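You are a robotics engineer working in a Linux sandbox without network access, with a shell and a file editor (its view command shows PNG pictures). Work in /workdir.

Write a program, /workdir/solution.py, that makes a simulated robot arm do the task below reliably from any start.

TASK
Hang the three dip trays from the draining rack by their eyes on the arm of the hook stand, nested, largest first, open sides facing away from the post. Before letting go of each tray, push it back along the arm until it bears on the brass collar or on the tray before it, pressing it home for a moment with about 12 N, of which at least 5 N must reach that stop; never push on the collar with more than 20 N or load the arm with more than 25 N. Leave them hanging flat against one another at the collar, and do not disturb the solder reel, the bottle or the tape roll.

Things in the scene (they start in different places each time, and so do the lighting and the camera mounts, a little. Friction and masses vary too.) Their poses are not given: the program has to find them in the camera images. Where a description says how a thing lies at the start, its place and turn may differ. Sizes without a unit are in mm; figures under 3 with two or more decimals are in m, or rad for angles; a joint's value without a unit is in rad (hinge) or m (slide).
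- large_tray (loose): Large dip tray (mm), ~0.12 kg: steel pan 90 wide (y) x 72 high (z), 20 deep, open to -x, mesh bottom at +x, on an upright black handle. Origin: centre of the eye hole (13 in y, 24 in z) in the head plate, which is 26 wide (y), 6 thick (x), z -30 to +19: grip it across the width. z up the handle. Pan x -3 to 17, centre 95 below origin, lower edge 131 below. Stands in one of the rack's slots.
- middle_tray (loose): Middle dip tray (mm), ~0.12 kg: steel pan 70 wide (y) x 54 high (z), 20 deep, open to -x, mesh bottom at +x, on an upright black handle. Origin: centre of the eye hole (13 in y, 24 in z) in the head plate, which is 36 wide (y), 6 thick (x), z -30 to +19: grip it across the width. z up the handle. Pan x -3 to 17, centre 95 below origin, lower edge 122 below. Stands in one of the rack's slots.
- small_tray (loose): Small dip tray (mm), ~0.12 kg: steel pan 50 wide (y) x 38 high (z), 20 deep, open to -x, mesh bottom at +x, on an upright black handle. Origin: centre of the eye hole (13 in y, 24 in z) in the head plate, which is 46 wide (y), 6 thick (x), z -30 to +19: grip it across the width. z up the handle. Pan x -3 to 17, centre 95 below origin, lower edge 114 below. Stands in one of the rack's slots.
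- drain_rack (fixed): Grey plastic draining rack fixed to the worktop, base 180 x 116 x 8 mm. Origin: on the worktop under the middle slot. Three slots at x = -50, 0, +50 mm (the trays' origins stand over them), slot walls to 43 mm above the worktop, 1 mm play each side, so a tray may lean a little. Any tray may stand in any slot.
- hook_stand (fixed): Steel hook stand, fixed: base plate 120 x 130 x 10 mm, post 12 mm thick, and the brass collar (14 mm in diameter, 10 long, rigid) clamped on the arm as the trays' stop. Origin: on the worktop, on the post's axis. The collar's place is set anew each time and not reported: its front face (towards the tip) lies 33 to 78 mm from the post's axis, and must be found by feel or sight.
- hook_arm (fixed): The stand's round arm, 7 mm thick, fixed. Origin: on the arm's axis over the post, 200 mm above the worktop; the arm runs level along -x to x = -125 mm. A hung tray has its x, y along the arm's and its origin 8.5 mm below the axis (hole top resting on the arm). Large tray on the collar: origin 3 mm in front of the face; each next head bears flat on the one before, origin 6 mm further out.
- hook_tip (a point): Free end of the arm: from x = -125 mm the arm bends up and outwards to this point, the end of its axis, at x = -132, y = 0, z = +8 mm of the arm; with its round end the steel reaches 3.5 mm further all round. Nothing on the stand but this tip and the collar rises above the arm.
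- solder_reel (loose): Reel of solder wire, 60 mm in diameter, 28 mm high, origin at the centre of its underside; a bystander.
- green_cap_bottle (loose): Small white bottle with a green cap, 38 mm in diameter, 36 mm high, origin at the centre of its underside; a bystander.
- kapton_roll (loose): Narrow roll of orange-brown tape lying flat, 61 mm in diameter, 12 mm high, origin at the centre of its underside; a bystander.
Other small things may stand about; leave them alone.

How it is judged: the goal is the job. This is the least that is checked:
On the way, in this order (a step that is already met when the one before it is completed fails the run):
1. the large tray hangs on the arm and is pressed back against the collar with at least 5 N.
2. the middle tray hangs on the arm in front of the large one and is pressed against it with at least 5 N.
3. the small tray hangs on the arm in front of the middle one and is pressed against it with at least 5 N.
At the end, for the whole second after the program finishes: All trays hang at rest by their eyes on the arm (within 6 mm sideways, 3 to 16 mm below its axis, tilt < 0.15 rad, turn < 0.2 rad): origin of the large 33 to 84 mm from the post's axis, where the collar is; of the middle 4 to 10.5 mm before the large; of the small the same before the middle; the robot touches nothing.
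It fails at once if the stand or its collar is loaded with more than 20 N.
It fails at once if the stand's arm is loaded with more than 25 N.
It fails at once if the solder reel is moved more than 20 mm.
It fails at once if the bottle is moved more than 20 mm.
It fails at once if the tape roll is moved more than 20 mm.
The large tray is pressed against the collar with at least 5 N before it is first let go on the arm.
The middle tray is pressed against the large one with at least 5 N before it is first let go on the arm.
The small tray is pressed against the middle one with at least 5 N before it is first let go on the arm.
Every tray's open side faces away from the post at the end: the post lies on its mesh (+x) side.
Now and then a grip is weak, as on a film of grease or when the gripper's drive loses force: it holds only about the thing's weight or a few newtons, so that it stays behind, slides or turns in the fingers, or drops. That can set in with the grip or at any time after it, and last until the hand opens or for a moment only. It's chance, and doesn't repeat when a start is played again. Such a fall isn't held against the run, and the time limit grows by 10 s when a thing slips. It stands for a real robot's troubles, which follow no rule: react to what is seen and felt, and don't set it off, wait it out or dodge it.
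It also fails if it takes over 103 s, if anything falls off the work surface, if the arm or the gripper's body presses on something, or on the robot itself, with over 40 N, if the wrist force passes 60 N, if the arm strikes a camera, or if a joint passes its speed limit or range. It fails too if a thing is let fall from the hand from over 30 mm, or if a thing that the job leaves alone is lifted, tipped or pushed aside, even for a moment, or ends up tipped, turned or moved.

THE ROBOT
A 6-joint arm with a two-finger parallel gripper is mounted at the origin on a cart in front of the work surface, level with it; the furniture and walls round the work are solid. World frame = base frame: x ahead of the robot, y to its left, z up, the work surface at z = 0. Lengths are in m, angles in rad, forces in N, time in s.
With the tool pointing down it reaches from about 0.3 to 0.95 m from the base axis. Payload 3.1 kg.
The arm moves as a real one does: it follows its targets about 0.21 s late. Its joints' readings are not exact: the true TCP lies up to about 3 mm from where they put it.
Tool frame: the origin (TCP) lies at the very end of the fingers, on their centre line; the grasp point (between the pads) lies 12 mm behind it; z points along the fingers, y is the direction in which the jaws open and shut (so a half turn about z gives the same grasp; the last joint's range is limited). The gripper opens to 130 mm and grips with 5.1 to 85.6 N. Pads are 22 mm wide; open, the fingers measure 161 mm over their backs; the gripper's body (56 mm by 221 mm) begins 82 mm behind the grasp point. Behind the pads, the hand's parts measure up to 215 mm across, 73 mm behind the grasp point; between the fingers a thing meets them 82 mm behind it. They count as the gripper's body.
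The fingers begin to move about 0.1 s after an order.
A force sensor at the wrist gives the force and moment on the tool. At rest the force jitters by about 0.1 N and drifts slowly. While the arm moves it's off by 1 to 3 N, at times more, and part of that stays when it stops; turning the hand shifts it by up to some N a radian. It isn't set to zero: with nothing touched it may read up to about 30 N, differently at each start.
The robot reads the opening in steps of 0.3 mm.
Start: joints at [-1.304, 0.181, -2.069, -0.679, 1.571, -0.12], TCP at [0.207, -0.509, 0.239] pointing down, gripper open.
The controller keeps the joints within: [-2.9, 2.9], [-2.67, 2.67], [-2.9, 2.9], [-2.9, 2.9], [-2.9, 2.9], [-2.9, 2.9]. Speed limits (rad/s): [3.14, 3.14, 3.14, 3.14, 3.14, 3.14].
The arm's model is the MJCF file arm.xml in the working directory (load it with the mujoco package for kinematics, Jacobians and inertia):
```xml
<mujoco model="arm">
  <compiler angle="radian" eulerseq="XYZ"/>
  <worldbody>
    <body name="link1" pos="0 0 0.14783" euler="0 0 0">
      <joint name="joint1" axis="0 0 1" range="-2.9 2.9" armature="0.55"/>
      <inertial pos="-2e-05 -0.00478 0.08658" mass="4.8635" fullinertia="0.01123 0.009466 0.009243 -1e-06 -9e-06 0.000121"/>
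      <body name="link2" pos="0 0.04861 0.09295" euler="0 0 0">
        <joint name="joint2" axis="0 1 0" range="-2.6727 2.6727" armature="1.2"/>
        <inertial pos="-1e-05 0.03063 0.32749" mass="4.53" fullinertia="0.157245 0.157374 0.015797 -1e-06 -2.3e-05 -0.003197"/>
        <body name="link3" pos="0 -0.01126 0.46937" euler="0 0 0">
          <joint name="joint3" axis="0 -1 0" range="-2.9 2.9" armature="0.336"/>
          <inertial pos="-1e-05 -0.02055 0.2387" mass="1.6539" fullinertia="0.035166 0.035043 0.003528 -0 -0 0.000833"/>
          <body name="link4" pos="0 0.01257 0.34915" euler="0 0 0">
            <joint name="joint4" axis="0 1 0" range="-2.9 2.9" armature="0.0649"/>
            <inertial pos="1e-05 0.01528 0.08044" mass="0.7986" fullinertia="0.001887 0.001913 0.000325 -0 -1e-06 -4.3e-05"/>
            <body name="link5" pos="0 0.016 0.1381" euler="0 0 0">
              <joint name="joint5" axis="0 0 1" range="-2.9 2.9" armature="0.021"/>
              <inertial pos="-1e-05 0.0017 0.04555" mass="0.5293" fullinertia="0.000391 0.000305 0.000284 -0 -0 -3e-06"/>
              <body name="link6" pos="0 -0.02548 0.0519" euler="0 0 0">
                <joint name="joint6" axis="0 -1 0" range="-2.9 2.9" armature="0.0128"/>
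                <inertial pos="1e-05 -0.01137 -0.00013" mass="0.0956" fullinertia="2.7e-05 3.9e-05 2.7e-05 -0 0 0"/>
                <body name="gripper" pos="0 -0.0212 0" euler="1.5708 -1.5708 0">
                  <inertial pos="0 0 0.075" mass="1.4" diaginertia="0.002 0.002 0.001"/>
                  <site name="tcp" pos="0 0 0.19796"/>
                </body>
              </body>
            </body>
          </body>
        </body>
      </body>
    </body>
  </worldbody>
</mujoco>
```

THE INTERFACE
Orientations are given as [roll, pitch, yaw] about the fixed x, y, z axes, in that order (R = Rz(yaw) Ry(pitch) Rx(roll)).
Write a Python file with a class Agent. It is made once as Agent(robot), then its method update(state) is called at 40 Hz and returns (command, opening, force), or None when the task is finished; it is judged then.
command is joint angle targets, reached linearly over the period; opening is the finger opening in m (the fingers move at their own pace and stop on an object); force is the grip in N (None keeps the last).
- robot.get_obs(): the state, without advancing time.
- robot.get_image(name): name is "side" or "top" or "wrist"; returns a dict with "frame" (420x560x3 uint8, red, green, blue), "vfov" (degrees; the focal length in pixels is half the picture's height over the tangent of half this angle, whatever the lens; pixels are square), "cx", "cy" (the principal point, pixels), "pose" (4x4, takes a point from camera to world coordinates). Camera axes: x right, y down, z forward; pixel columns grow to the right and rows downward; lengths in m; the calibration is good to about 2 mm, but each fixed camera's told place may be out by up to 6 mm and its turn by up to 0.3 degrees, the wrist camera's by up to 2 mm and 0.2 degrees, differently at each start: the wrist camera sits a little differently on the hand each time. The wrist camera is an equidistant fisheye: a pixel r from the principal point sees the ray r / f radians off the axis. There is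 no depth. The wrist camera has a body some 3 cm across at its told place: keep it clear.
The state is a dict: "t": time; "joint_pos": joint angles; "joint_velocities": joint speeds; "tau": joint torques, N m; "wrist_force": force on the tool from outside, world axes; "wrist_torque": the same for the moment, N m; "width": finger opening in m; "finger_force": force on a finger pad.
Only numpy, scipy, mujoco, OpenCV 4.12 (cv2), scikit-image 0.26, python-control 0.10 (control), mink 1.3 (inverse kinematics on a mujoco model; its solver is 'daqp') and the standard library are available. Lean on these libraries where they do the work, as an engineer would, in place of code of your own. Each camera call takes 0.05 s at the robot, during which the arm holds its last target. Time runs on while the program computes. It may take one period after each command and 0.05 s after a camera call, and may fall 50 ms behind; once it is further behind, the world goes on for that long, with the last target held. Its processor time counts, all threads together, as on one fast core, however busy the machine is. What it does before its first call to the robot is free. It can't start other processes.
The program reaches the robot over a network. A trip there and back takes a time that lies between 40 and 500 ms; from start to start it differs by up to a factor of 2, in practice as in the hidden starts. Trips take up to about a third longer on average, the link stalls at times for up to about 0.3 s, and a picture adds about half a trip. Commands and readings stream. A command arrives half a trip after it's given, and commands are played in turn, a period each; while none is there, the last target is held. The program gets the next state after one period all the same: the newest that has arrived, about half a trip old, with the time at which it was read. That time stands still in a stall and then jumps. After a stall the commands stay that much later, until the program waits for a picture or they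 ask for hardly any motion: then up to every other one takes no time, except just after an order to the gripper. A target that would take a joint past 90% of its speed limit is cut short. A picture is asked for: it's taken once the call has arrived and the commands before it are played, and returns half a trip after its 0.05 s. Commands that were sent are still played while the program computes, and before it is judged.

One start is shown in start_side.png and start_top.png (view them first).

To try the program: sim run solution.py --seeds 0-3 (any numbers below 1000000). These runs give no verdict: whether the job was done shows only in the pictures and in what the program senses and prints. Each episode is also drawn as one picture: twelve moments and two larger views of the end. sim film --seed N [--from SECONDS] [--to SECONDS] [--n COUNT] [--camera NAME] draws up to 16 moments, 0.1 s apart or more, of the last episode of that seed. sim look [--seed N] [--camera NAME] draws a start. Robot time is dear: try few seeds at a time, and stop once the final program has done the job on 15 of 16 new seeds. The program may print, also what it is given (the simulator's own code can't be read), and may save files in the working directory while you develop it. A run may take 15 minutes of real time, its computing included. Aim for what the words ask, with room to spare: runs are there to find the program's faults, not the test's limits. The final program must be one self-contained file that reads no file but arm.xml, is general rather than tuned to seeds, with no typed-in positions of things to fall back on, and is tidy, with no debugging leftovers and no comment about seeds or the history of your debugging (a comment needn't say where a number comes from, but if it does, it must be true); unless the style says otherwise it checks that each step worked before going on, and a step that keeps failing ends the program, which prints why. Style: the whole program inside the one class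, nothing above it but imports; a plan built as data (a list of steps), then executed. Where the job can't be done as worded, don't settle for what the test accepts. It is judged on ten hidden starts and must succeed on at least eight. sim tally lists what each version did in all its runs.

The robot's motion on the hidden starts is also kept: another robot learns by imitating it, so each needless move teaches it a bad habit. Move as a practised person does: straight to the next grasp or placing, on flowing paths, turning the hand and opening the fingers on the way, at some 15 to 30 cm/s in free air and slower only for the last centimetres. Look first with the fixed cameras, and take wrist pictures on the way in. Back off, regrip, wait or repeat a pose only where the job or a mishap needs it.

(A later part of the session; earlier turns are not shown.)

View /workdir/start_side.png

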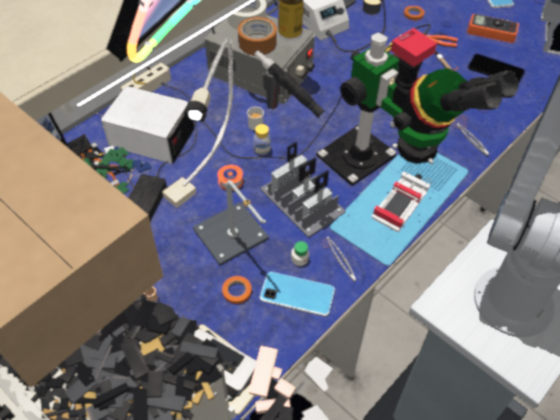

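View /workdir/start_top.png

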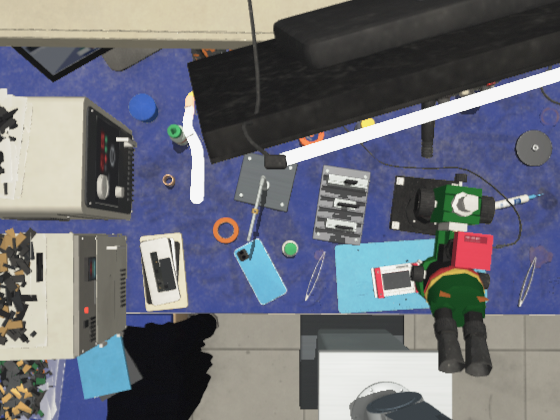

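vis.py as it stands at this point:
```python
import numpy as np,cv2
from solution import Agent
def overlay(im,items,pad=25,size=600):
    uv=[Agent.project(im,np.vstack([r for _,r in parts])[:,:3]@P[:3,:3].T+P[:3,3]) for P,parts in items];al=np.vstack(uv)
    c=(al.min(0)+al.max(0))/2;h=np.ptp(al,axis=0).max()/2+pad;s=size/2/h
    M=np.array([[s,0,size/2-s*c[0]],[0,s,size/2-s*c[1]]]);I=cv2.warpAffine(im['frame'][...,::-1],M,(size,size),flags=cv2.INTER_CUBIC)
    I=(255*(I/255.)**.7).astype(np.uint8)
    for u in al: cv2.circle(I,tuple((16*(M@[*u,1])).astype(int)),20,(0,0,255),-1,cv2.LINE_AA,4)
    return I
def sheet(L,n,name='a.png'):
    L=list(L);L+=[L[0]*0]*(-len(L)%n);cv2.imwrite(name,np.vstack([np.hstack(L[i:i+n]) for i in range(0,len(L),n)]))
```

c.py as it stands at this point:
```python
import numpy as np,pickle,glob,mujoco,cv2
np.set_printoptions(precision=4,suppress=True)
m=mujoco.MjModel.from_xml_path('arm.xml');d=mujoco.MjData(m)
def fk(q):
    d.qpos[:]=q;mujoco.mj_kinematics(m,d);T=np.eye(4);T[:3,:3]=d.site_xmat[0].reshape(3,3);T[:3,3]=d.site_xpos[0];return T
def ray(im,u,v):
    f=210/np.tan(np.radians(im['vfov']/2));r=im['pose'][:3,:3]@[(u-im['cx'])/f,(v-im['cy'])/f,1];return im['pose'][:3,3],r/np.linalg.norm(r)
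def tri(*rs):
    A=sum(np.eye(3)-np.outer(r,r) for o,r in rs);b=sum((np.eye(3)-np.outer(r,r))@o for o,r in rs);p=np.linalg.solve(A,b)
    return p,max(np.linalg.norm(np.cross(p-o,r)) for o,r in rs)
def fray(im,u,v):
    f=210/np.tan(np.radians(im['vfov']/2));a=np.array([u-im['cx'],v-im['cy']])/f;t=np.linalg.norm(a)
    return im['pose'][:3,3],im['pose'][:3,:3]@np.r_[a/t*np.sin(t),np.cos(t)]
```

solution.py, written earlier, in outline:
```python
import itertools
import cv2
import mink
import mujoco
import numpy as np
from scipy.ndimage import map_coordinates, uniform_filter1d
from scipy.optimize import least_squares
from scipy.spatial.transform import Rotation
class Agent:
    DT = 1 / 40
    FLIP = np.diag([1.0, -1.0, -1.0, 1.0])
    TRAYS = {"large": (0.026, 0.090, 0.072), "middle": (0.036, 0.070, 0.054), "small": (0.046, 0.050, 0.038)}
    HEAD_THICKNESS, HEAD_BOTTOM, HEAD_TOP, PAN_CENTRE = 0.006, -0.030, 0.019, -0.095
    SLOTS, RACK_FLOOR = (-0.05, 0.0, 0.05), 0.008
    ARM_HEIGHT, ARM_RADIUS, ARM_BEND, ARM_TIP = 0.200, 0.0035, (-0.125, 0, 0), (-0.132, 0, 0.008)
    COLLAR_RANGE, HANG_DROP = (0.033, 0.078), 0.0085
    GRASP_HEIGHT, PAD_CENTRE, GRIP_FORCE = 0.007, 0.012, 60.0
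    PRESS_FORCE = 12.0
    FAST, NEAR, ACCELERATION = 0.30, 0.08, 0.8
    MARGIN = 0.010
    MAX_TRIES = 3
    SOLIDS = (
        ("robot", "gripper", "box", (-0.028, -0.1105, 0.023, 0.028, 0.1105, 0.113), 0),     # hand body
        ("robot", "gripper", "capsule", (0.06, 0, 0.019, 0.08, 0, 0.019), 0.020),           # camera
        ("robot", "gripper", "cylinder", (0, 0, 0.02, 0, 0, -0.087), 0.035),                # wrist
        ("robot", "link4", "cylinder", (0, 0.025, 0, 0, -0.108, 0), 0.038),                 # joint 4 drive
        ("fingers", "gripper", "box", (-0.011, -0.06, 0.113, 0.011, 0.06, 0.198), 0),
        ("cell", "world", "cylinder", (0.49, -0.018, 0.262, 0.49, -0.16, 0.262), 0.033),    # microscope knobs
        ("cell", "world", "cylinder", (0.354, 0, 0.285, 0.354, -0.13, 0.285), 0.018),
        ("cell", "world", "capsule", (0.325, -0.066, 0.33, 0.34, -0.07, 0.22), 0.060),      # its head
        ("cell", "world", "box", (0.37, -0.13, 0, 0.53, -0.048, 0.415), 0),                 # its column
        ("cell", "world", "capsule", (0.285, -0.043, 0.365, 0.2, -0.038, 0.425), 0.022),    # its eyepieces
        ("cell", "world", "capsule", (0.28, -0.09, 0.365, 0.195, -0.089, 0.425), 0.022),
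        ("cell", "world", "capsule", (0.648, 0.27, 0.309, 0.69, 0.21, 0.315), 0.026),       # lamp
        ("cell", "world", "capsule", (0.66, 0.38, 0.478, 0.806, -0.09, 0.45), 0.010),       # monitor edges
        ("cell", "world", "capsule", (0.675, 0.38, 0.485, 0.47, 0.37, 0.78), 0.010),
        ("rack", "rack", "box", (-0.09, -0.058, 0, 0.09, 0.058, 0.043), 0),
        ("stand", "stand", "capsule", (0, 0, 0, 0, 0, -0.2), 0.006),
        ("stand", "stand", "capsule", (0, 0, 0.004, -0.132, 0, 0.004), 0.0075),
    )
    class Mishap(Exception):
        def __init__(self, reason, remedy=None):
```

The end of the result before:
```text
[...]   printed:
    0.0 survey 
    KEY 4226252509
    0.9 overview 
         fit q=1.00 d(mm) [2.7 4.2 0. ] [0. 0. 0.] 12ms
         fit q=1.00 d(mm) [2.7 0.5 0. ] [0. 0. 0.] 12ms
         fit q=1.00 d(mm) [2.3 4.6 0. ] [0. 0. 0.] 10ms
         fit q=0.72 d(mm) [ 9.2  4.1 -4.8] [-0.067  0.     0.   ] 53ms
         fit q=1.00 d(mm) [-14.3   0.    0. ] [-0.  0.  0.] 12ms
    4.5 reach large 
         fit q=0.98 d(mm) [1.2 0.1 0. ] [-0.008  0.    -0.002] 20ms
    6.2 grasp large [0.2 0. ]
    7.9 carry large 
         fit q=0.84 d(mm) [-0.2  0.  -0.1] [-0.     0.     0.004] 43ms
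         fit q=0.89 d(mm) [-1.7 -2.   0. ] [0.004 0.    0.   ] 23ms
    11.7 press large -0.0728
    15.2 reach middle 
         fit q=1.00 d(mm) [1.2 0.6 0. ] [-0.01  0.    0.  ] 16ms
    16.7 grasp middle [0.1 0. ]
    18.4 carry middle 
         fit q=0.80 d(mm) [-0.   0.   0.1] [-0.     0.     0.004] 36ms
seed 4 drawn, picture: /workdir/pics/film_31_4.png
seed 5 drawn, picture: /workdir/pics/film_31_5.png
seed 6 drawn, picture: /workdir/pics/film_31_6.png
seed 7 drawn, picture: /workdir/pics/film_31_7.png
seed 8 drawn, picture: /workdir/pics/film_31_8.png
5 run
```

```bash
cd /workdir; tail -22 run.log | head -17; python - <<'E'
import pickle
from vis import *
D=pickle.load(open('data/run7.pkl','rb'))
sheet([cv2.resize(i['frame'][...,::-1],None,fx=1.7,fy=1.7,interpolation=cv2.INTER_CUBIC) for i in D['ims']],2,'c.png');print({k:Agent.vector(p) for k,p in D['poses'].items()})
E
sim film --seed 8 --from 18.8 --to 21.8 --n 12 --camera wrist
```

View /workdir/c.png

View /workdir/pics/film_31_8.png

```text
         cpu 0.24 reach
         fit q=0.98 d(mm) [1.2 0.1 0. ] [-0.008  0.    -0.002] 20ms
    6.2 grasp large [0.2 0. ]
    7.9 carry large 
         fit q=0.84 d(mm) [-0.2  0.  -0.1] [-0.     0.     0.004] 43ms
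         fit q=0.89 d(mm) [-1.7 -2.   0. ] [0.004 0.    0.   ] 23ms
    9.6 thread large 
    11.7 press large -0.0728
    14.7 release large 
    15.2 reach middle 
         fit q=1.00 d(mm) [1.2 0.6 0. ] [-0.01  0.    0.  ] 16ms
    16.7 grasp middle [0.1 0. ]
    18.4 carry middle 
         fit q=0.80 d(mm) [-0.   0.   0.1] [-0.     0.     0.004] 36ms
    20.1 thread middle 
    thread middle: something is in the way
seed 4 drawn, picture: /workdir/pics/film_31_4.png
{'rack': array([0.35886738, 0.51141434, 0.        , 0.12      , 0.        ,
       0.        ]), 'stand': array([ 0.59 ,  0.358,  0.2  , -0.18 ,  0.   ,  0.   ]), 'large': array([0.36255509, 0.5097574 , 0.139     , 0.12      , 0.        ,
       0.        ]), 'middle': array([0.31653969, 0.50452621, 0.13      , 0.12      , 0.        ,
       0.        ]), 'small': array([0.40537545, 0.52165049, 0.122     , 0.12      , 0.        ,
       0.        ])}
picture: /workdir/pics/part_1_8.png
```

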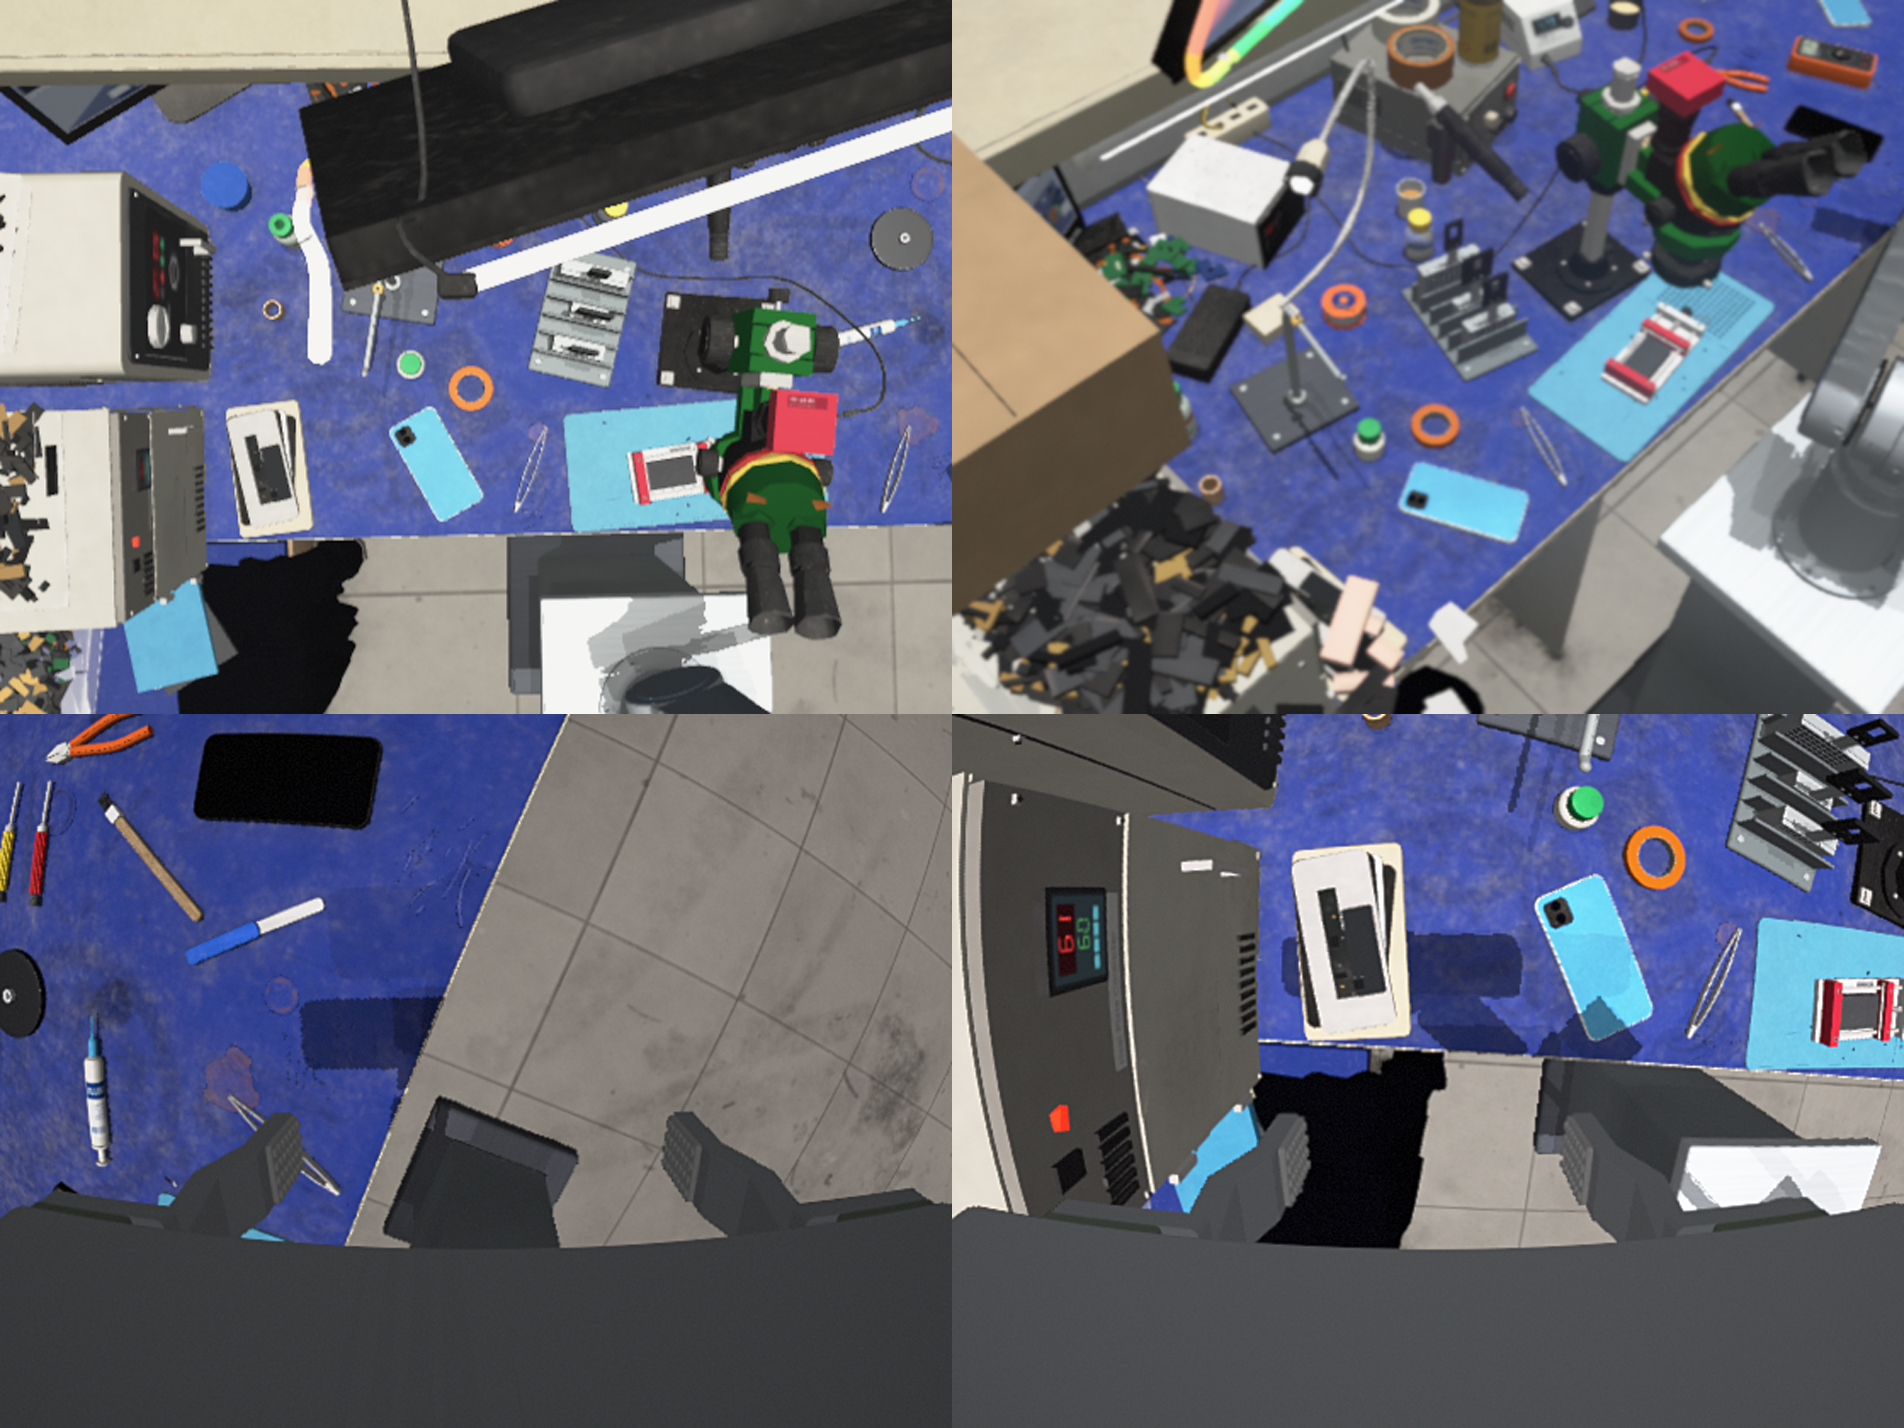

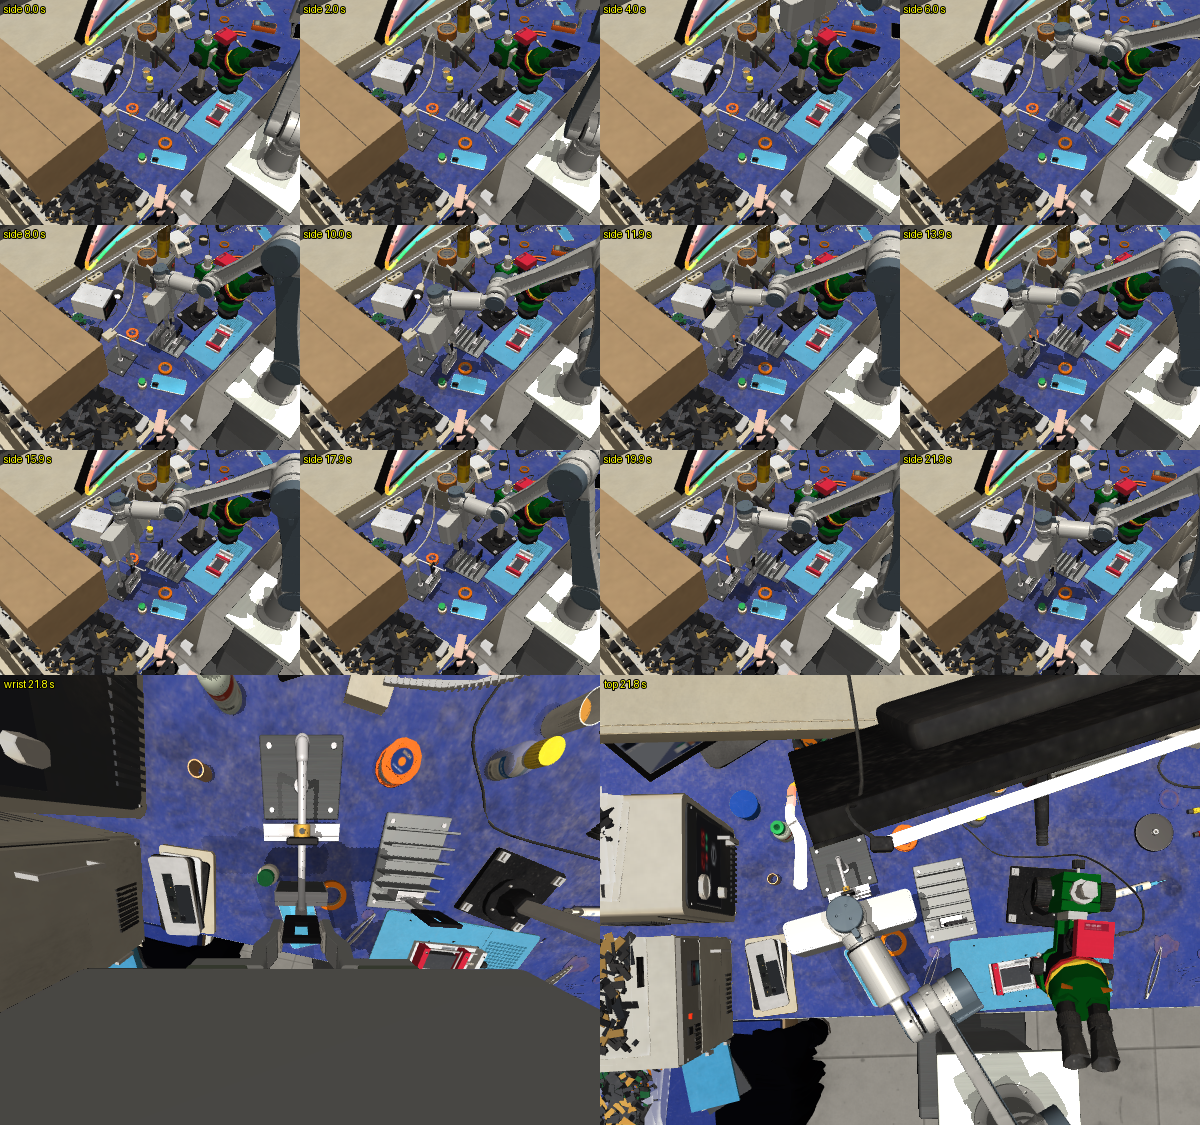

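```bash
cd /workdir; python - <<'E'
import pickle,numpy as np
from c import fk
np.set_printoptions(precision=3,suppress=True,linewidth=160)
D=pickle.load(open('data/run8.pkl','rb'));L=D['log'];S=D['poses']['stand']
for l in L[-45:]:print(l['t'],l['cur'],(l['wrist_force']-L[0]['wrist_force']).round(1),((fk(l['joint_pos'])[:3,3]-S[:3,3])@S[:3,:3]*1e3).round(1),((l['target'][:3,3]-S[:3,3])@S[:3,:3]*1e3).round(1),l['joint_velocities'][:3])
for sd in (0,1,2,4,5,6,8):
    L=pickle.load(open(f'data/run{sd}.pkl','rb'))['log'];o={}
    for l in L:o[l['cur']]=max(o.get(l['cur'],0),round(float(np.linalg.norm(l['wrist_force']-L[0]['wrist_force'])),1))
    print(sd,o)
E
```

```text
19.0917 carry [ 2.4 -0.3 -0.6] [ -87.6 -205.7  -40.5] [ -91.7 -164.3   -9. ] [ 0.051 -0.281  0.204]
19.1167 carry [ 2.4 -0.2 -0. ] [ -87.5 -205.3  -36.6] [ -93.8 -158.3   -8.7] [ 0.064 -0.262  0.198]
19.1417 carry [ 2.4 -2.   0.1] [ -87.4 -204.7  -32.9] [ -96.1 -151.9   -8.3] [ 0.069 -0.241  0.184]
19.1667 carry [ 2.5 -0.8  0.1] [ -87.2 -203.5  -29.6] [ -98.7 -145.2   -7.9] [ 0.099 -0.212  0.169]
19.1917 carry [2.6 0.3 0.1] [ -87.1 -202.   -26.6] [-101.5 -138.4   -7.5] [ 0.117 -0.19   0.151]
19.2 carry [ 2.4 -0.4 -0.2] [ -87.1 -201.5  -25.7] [-104.3 -131.5   -7.1] [ 0.124 -0.18   0.145]
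19.225 carry [ 3.2 -0.3 -0. ] [ -87.1 -199.6  -23.3] [-107.2 -124.6   -6.7] [ 0.141 -0.155  0.122]
19.2583 carry [ 3.1 -0.3 -0. ] [ -87.2 -196.4  -20.5] [-110.  -117.8   -6.3] [ 0.176 -0.132  0.091]
19.2833 carry [ 3.1 -0.3 -0.4] [ -87.4 -193.5  -18.8] [-112.9 -110.9   -5.8] [ 0.203 -0.125  0.068]
19.3167 carry [ 3.8 -0.6 -0.3] [ -88.  -189.2  -16.9] [-115.8 -104.    -5.4] [ 0.232 -0.115  0.033]
19.3417 carry [ 4.1 -0.8 -0.1] [ -88.6 -185.4  -15.6] [-118.7  -97.1   -5. ] [ 0.262 -0.112  0.008]
19.3667 carry [ 3.6 -0.4 -0.5] [ -89.3 -181.3  -14.6] [-121.5  -90.2   -4.5] [ 0.289 -0.113 -0.009]
19.3917 carry [ 3.2 -0.4 -0.8] [ -90.1 -176.8  -13.5] [-124.4  -83.3   -4.1] [ 0.318 -0.116 -0.   ]
19.4167 carry [ 3.   0.1 -0.6] [ -90.7 -172.1  -12.1] [-127.3  -76.4   -3.7] [ 0.339 -0.122 -0.006]
19.4333 carry [ 3.5 -0.   0.3] [ -91.1 -168.7  -11.2] [-130.2  -69.5   -3.3] [ 0.358 -0.131 -0.03 ]
19.4583 carry [3.5 0.3 0.6] [ -92.1 -163.5   -9.9] [-133.1  -62.6   -2.8] [ 0.376 -0.137 -0.065]
19.4833 carry [3.5 0.5 0.5] [ -93.5 -157.9   -9. ] [-135.9  -55.8   -2.4] [ 0.4   -0.136 -0.093]
19.5167 carry [ 4.2  0.2 -0.7] [ -96.1 -150.    -8.1] [-138.6  -49.2   -2. ] [ 0.421 -0.136 -0.117]
19.5417 carry [ 4.3  0.2 -0.9] [ -98.2 -143.9   -7.6] [-141.3  -42.9   -1.6] [ 0.438 -0.141 -0.124]
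19.55 carry [ 3.7 -0.3 -1.7] [ -99.  -141.9   -7.4] [-143.8  -36.9   -1.2] [ 0.443 -0.137 -0.126]
19.575 carry [ 3.3  0.6 -1.4] [-101.3 -135.6   -6.9] [-146.1  -31.4   -0.9] [ 0.453 -0.144 -0.126]
19.6167 carry [ 1.5  1.7 -0.6] [-105.3 -124.8   -6.1] [-148.2  -26.3   -0.6] [ 0.472 -0.138 -0.127]
19.6417 carry [ 2.7  0.8 -0.3] [-107.8 -118.2   -5.6] [-150.2  -21.7   -0.3] [ 0.48  -0.136 -0.123]
19.6583 carry [ 2.6  1.  -0. ] [-109.6 -113.8   -5.3] [-151.9  -17.5   -0. ] [ 0.485 -0.13  -0.122]
19.6917 carry [2.2 1.7 0.1] [-113.  -104.9   -4.7] [-153.4  -13.8    0.2] [ 0.494 -0.129 -0.113]
19.7167 carry [2.5 1.2 0.4] [-115.7  -98.2   -4.2] [-154.8  -10.6    0.4] [ 0.499 -0.123 -0.107]
19.7417 carry [ 2.5  0.7 -0.6] [-118.4  -91.4   -3.8] [-155.8   -8.1    0.6] [ 0.505 -0.119 -0.102]
19.7667 carry [ 2.4  0.1 -0.7] [-121.1  -84.7   -3.3] [-156.7   -6.     0.7] [ 0.505 -0.11  -0.097]
19.7833 carry [ 1.9  0.4 -0.4] [-123.   -80.2   -3. ] [-157.4   -4.3    0.8] [ 0.507 -0.107 -0.089]
19.8083 carry [ 2.7  0.9 -0.6] [-125.7  -73.5   -2.6] [-157.9   -3.     0.9] [ 0.51  -0.099 -0.079]
19.8167 carry [ 2.3  0.1 -0.5] [-126.6  -71.2   -2.5] [-158.4   -1.9    0.9] [ 0.51  -0.097 -0.078]
19.8417 carry [ 2.1  0.8 -0.3] [-129.3  -64.5   -2. ] [-158.7   -1.1    1. ] [ 0.511 -0.088 -0.072]
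19.8917 carry [1.7 1.6 0.4] [-134.8  -51.2   -1.3] [-159.    -0.5    1. ] [ 0.48  -0.081 -0.057]
19.9083 carry [ 2.1  1.  -0. ] [-136.6  -46.5   -1. ] [-159.1   -0.1    1.1] [ 0.423 -0.071 -0.052]
19.9333 carry [ 2.5  1.7 -1.3] [-139.1  -40.5   -0.6] [-159.2    0.     1.1] [ 0.422 -0.066 -0.04 ]
19.9667 carry [ 2.1  0.5 -0.5] [-142.   -33.8   -0.2] [-159.2    0.     1.1] [ 0.376 -0.054 -0.031]
19.9917 carry [2.9 2.7 2.1] [-143.7  -30.5    0.1] [-159.2    0.     1.1] [ 0.366 -0.046  0.013]
20.0083 carry [ 6.5 -2.6 -1.9] [-144.6  -29.     0.4] [-159.2    0.     1.1] [ 0.204 -0.05  -0.026]
20.0333 carry [ 5.1 -4.5 -2.2] [-146.   -26.5    0.5] [-159.2    0.     1.1] [ 0.227 -0.026 -0.023]
20.0667 carry [ 2.7  1.6 -0. ] [-148.3  -20.8    0.7] [-159.2    0.     1.1] [ 0.325 -0.032 -0.024]
20.0917 carry [2.6 1.3 0.5] [-150.3  -15.9    0.9] [-159.2    0.     1.1] [ 0.327 -0.028 -0.018]
20.1167 thread [-0.9  6.9 -0.3] [-152.3  -11.3    1. ] [-159.1   -0.     1.1] [ 0.238 -0.029 -0.025]
20.3333 thread [ 2.7  0.2 -0.7] [-158.    -1.2    1.2] [-158.9   -0.     1.1] [ 0.031 -0.004 -0.004]
20.3583 thread [ 2.7  0.3 -0.9] [-158.2   -1.     1.2] [-158.5   -0.     1.1] [ 0.027 -0.004 -0.004]
20.3833 thread [ 2.4  0.2 -0.7] [-158.4   -0.9    1.1] [-158.4   -0.9    1.1] [ 0.021 -0.005 -0.004]
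0 {'survey': 0, 'overview': 2.9, 'reach': 5.1, 'grasp': 4.1, 'carry': 4.8, 'thread': 3.3, 'press': 17.8, 'release': 17.9, 'withdraw': 3.3}
1 {'survey': 0, 'overview': 3.5, 'reach': 3.9, 'grasp': 3.3, 'carry': 6.3, 'thread': 3.3, 'press': 12.9, 'release': 12.3, 'withdraw': 2.9}
2 {'survey': 0, 'overview': 2.5, 'reach': 4.1, 'grasp': 1.9, 'carry': 2.9, 'thread': 3.8, 'press': 15.0, 'release': 14.9, 'withdraw': 5.3}
4 {'survey': 0, 'overview': 2.8, 'reach': 5.0, 'grasp': 3.1, 'carry': 6.0, 'thread': 2.9, 'press': 14.2, 'release': 14.1, 'withdraw': 3.0}
5 {'survey': 0, 'overview': 2.7, 'reach': 5.2, 'grasp': 3.1, 'carry': 4.4, 'thread': 2.6, 'press': 17.1, 'release': 16.3, 'withdraw': 2.6}
6 {'survey': 0, 'overview': 4.7, 'reach': 6.4, 'grasp': 2.4, 'carry': 5.8, 'thread': 3.2, 'press': 17.3, 'release': 16.5, 'withdraw': 2.8}
8 {'survey': 0, 'overview': 3.2, 'reach': 4.7, 'grasp': 3.3, 'carry': 7.3, 'thread': 6.9, 'press': 16.4, 'release': 15.8}
```

```bash
cd /workdir; cat > pr.py <<'E'
import sys,pickle,numpy as np
from c import fk
import matplotlib;matplotlib.use('Agg');import matplotlib.pyplot as P
N=len(sys.argv)-1;f,A=P.subplots(N,6,figsize=(20,2.6*N),squeeze=False)
for r,sd in enumerate(sys.argv[1:]):
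    D=pickle.load(open(f'data/run{sd}.pkl','rb'));L=D['log'];t=np.array([l['t'] for l in L]);S=D['poses']['stand'];R=S[:3,:3]
    F=np.array([l['wrist_force'] for l in L])@R;cur=np.array([l['cur'] for l in L])
    for k,i in enumerate([i for i in range(1,len(L)) if cur[i]=='press' and cur[i-1]!='press'][:3]):
        j=i
        while j<len(L) and cur[j] in('press','release'):j+=1
        s=slice(i,min(j+8,len(L)));G=F[s]-np.median(F[i-30:i+10],0);a=A[r,2*k];a.plot(t[s],G,t[s],np.linalg.norm(G,axis=1),'k');a.grid();a.set_ylim(-16,20);a.set_ylabel(sd)
        s=slice(i+8,j);p=np.array([fk(l['joint_pos'])[:3,3] for l in L[s]])@R*1e3;x=np.array([l['target'][:3,3] for l in L[i:j]])@R*1e3
        a=A[r,2*k+1];a.plot(t[s],p-x[0]);a.set_prop_cycle(None);a.plot(t[i:j],x-x[0],'--');a.grid();a.set_ylim(-6,10)
f.tight_layout();P.savefig('b.png')
E
python pr.py 0 2 4 5 6 8
```

View /workdir/b.png

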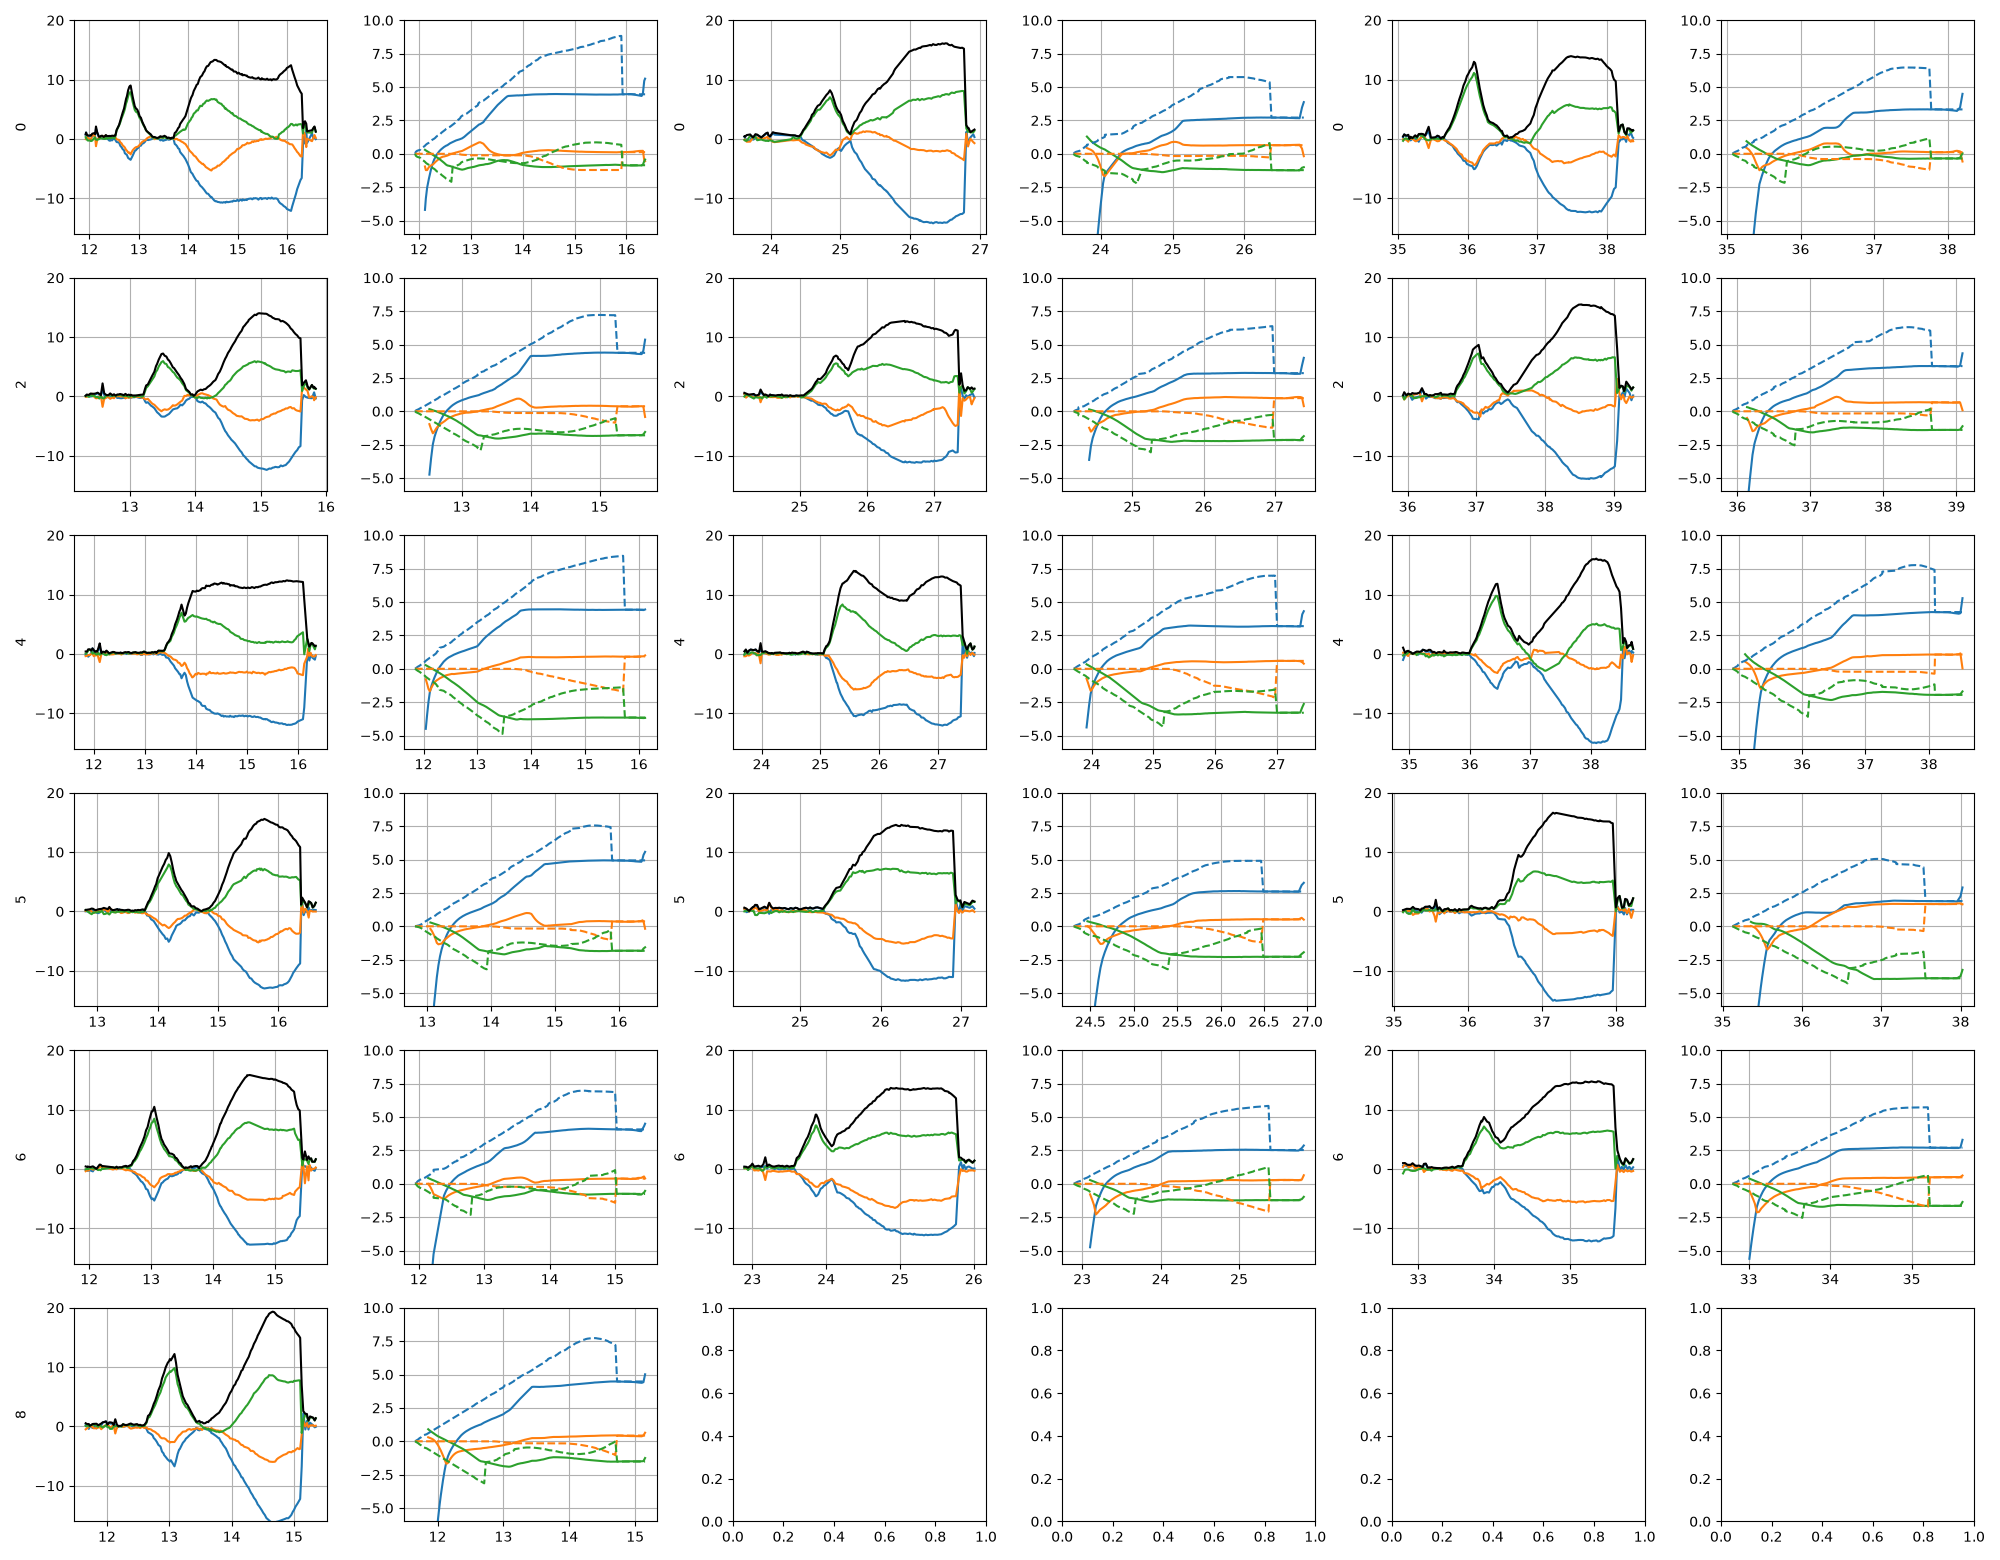

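```bash
cd /workdir; python - <<'E'
import pickle,numpy as np,mujoco
from c import fk,m,d
from solution import Agent
import matplotlib;matplotlib.use('Agg');import matplotlib.pyplot as P
f,A=P.subplots(5,6,figsize=(20,13))
for c,(sd,k) in enumerate(((8,0),(0,0),(4,2))):
    D=pickle.load(open(f'data/run{sd}.pkl','rb'));L=D['log'];cur=np.array([l['cur'] for l in L])
    class R:
        def get_obs(s):return L[0]
    a=Agent(R())
    i=[i for i in range(1,len(L)) if cur[i]=='press' and cur[i-1]!='press'][k];j=i
    while cur[j] in('press','release'):j+=1
    M=L[i+14:j];t=np.array([l['t'] for l in M]);q=np.array([l['joint_pos'] for l in M]);qc=np.array([a.solve(l['target'],l['joint_pos']) for l in M]);tau=np.array([l['tau'] for l in M])
    F=np.array([l['wrist_force'] for l in M])-np.median([l['wrist_force'] for l in L[i-30:i+10]],0)
    J=np.zeros((3,6));d.qpos[:]=q[-1];mujoco.mj_forward(m,d);mujoco.mj_jacSite(m,d,J,None,0)
    for n in range(5):
        A[n,2*c].plot(t,(qc[:,n]-q[-5,n])*1e3,'--',t,(q[:,n]-q[-5,n])*1e3);A[n,2*c].grid();A[n,2*c+1].plot(t,tau[:,n]-d.qfrc_bias[n],t,-F@J[:,n]);A[n,2*c+1].grid()
f.tight_layout();P.savefig('b.png')
E
```

View /workdir/b.png

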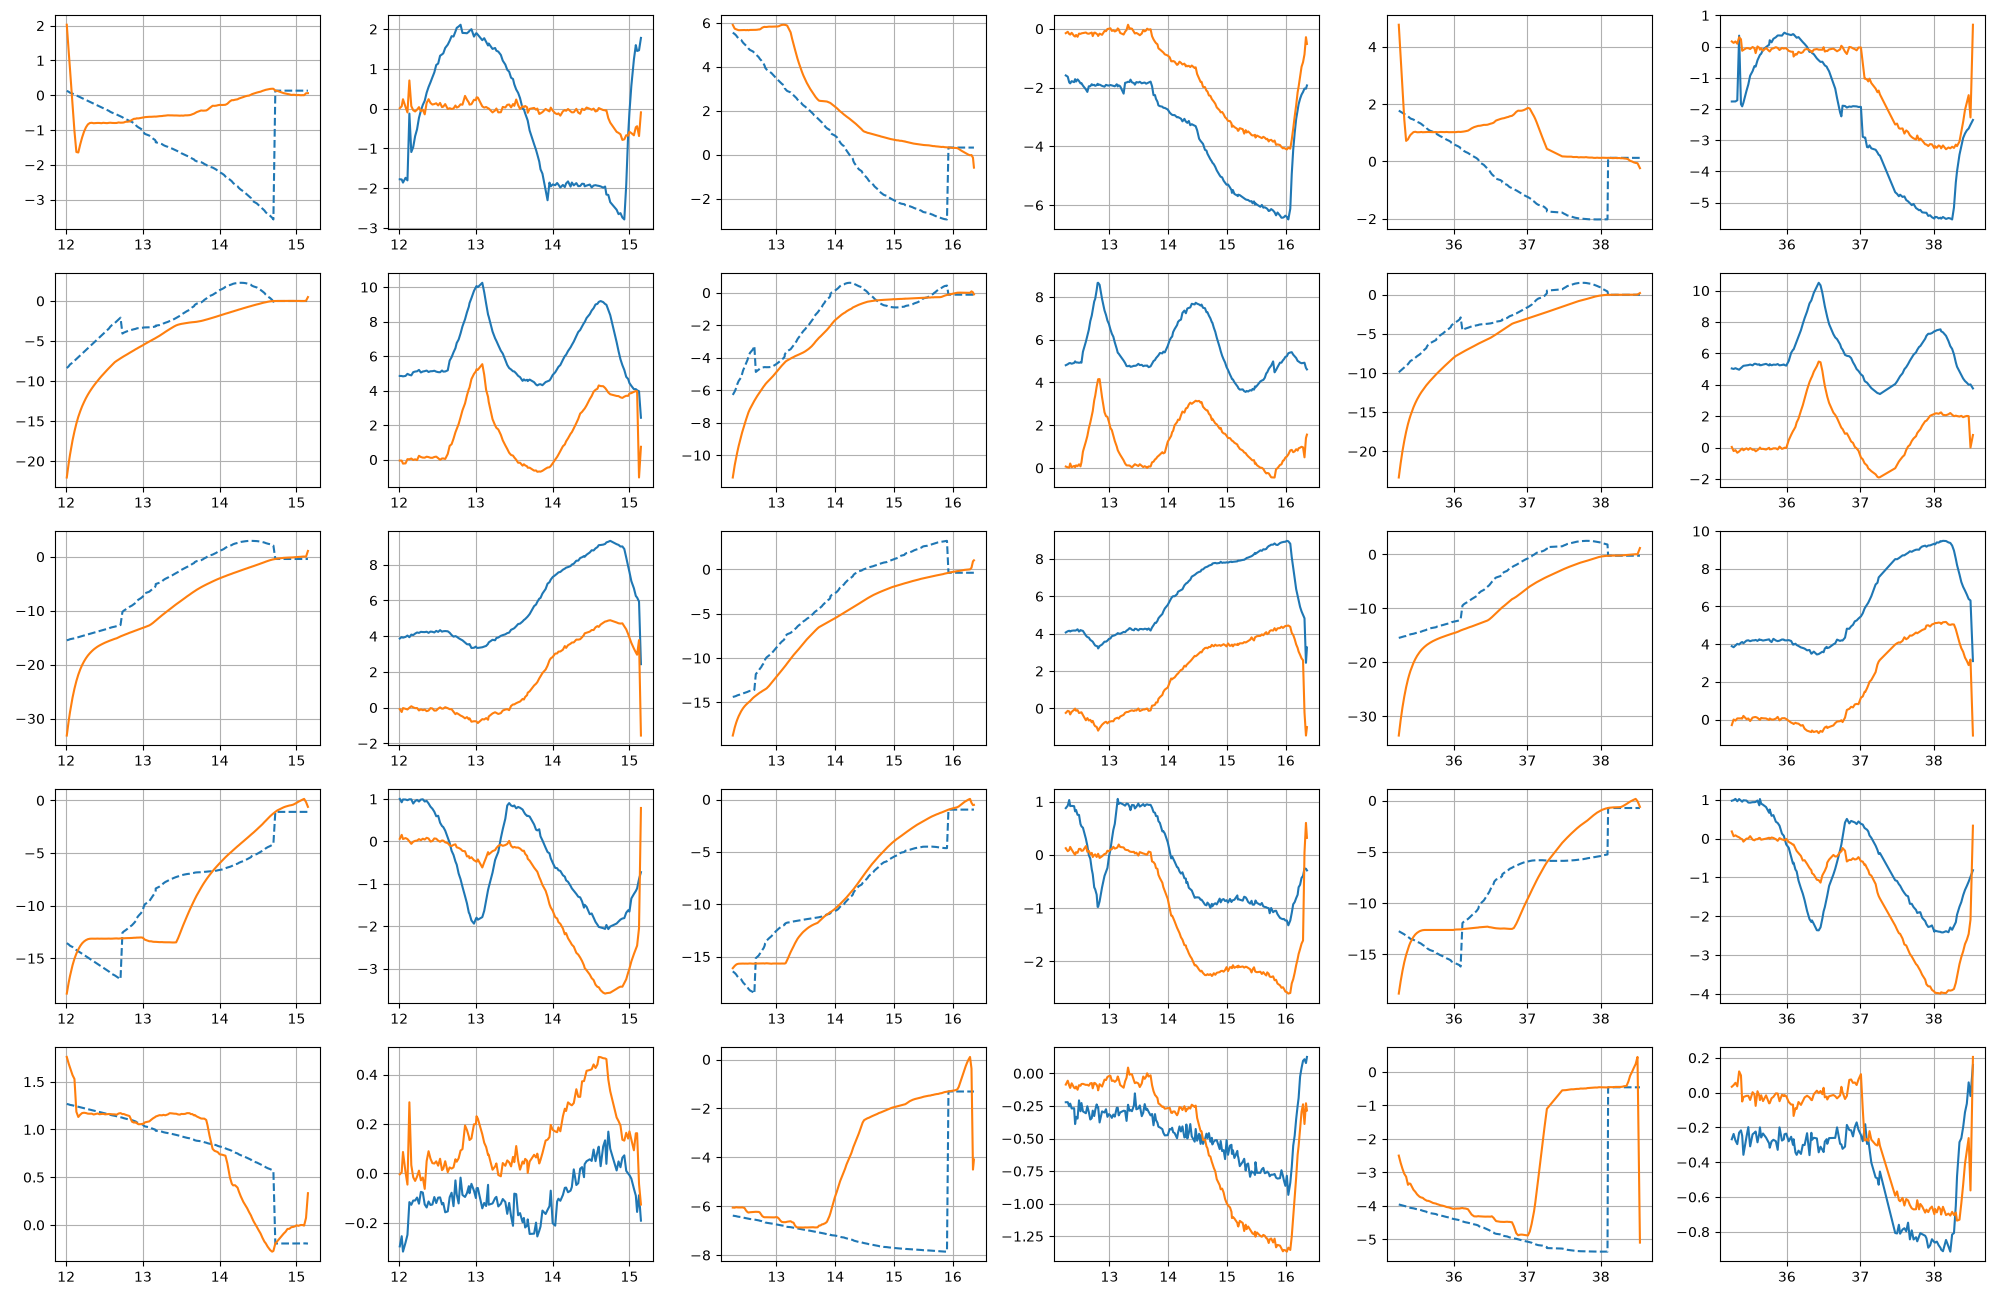

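```bash
cd /workdir; python - <<'E'
import pickle,numpy as np,mujoco
from c import fk,m,d
from solution import Agent
from scipy.signal import lfilter
segs=[]
for sd in (0,1,2,4,6,8,9):
    D=pickle.load(open(f'data/run{sd}.pkl','rb'));L=D['log'];cur=np.array([l['cur'] for l in L])
    class R:
        def get_obs(s):return L[0]
    a=Agent(R())
    for i in [i for i in range(1,len(L)) if cur[i]=='press' and cur[i-1]!='press']:
        j=i
        while cur[j] in('press','release'):j+=1
        M=L[i-30:j-4];q=np.array([l['joint_pos'] for l in M]);qc=np.array([a.solve(l['target'],l['joint_pos']) for l in M]);tau=np.array([l['tau'] for l in M])
        segs.append((q,qc,tau,D['poses']['stand']))
for n in range(5):
    best=[]
    for dl in range(3,12):
      for al in(.1,.15,.2,.3,.5):
       for leak in (1,.99,.97):
        X=[];Y=[]
        for q,qc,tau,_ in segs:
            r=lfilter([al],[1,al-1],qc[:,n]-qc[0,n])+qc[0,n];e=(np.r_[[r[0]]*dl,r[:-dl]]-q[:,n])[65:];x=np.c_[e,lfilter([.025],[1,-leak],e)];y=tau[65:,n]
            X.append(x-x.mean(0));Y.append(y-y.mean())
        X=np.vstack(X);Y=np.hstack(Y);c=np.linalg.lstsq(X,Y,rcond=None)[0];best.append((round(np.std(Y-X@c)/Y.std(),2),dl,al,leak,c.round()))
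    print(n,min(best,key=lambda b:b[0]))
for q,qc,tau,S in segs[::4]:
    J=np.zeros((3,6));d.qpos[:]=q[-1];mujoco.mj_forward(m,d);mujoco.mj_jacSite(m,d,J,None,0);J=S[:3,:3].T@J
    print((J/np.array([1500,3000,1500,500,150,100])@J.T*1e3).round(2))
E
```

```text
0 (np.float64(0.63), 5, 0.3, 1, array([710., 507.]))
1 (np.float64(0.59), 11, 0.2, 1, array([1809., -314.]))
2 (np.float64(0.39), 7, 0.5, 0.99, array([462., 990.]))
3 (np.float64(0.51), 11, 0.3, 0.97, array([263., 342.]))
4 (np.float64(0.76), 3, 0.2, 0.97, array([ 70., 110.]))
[[ 0.42 -0.14  0.17]
 [-0.14  0.5   0.16]
 [ 0.17  0.16  0.26]]
[[ 0.42 -0.16  0.19]
 [-0.16  0.51  0.15]
 [ 0.19  0.15  0.29]]
[[ 0.41 -0.18  0.21]
 [-0.18  0.53  0.13]
 [ 0.21  0.13  0.34]]
[[ 0.37 -0.15  0.21]
 [-0.15  0.59  0.11]
 [ 0.21  0.11  0.31]]
[[ 0.46 -0.2   0.19]
 [-0.2   0.5   0.15]
 [ 0.19  0.15  0.34]]
```

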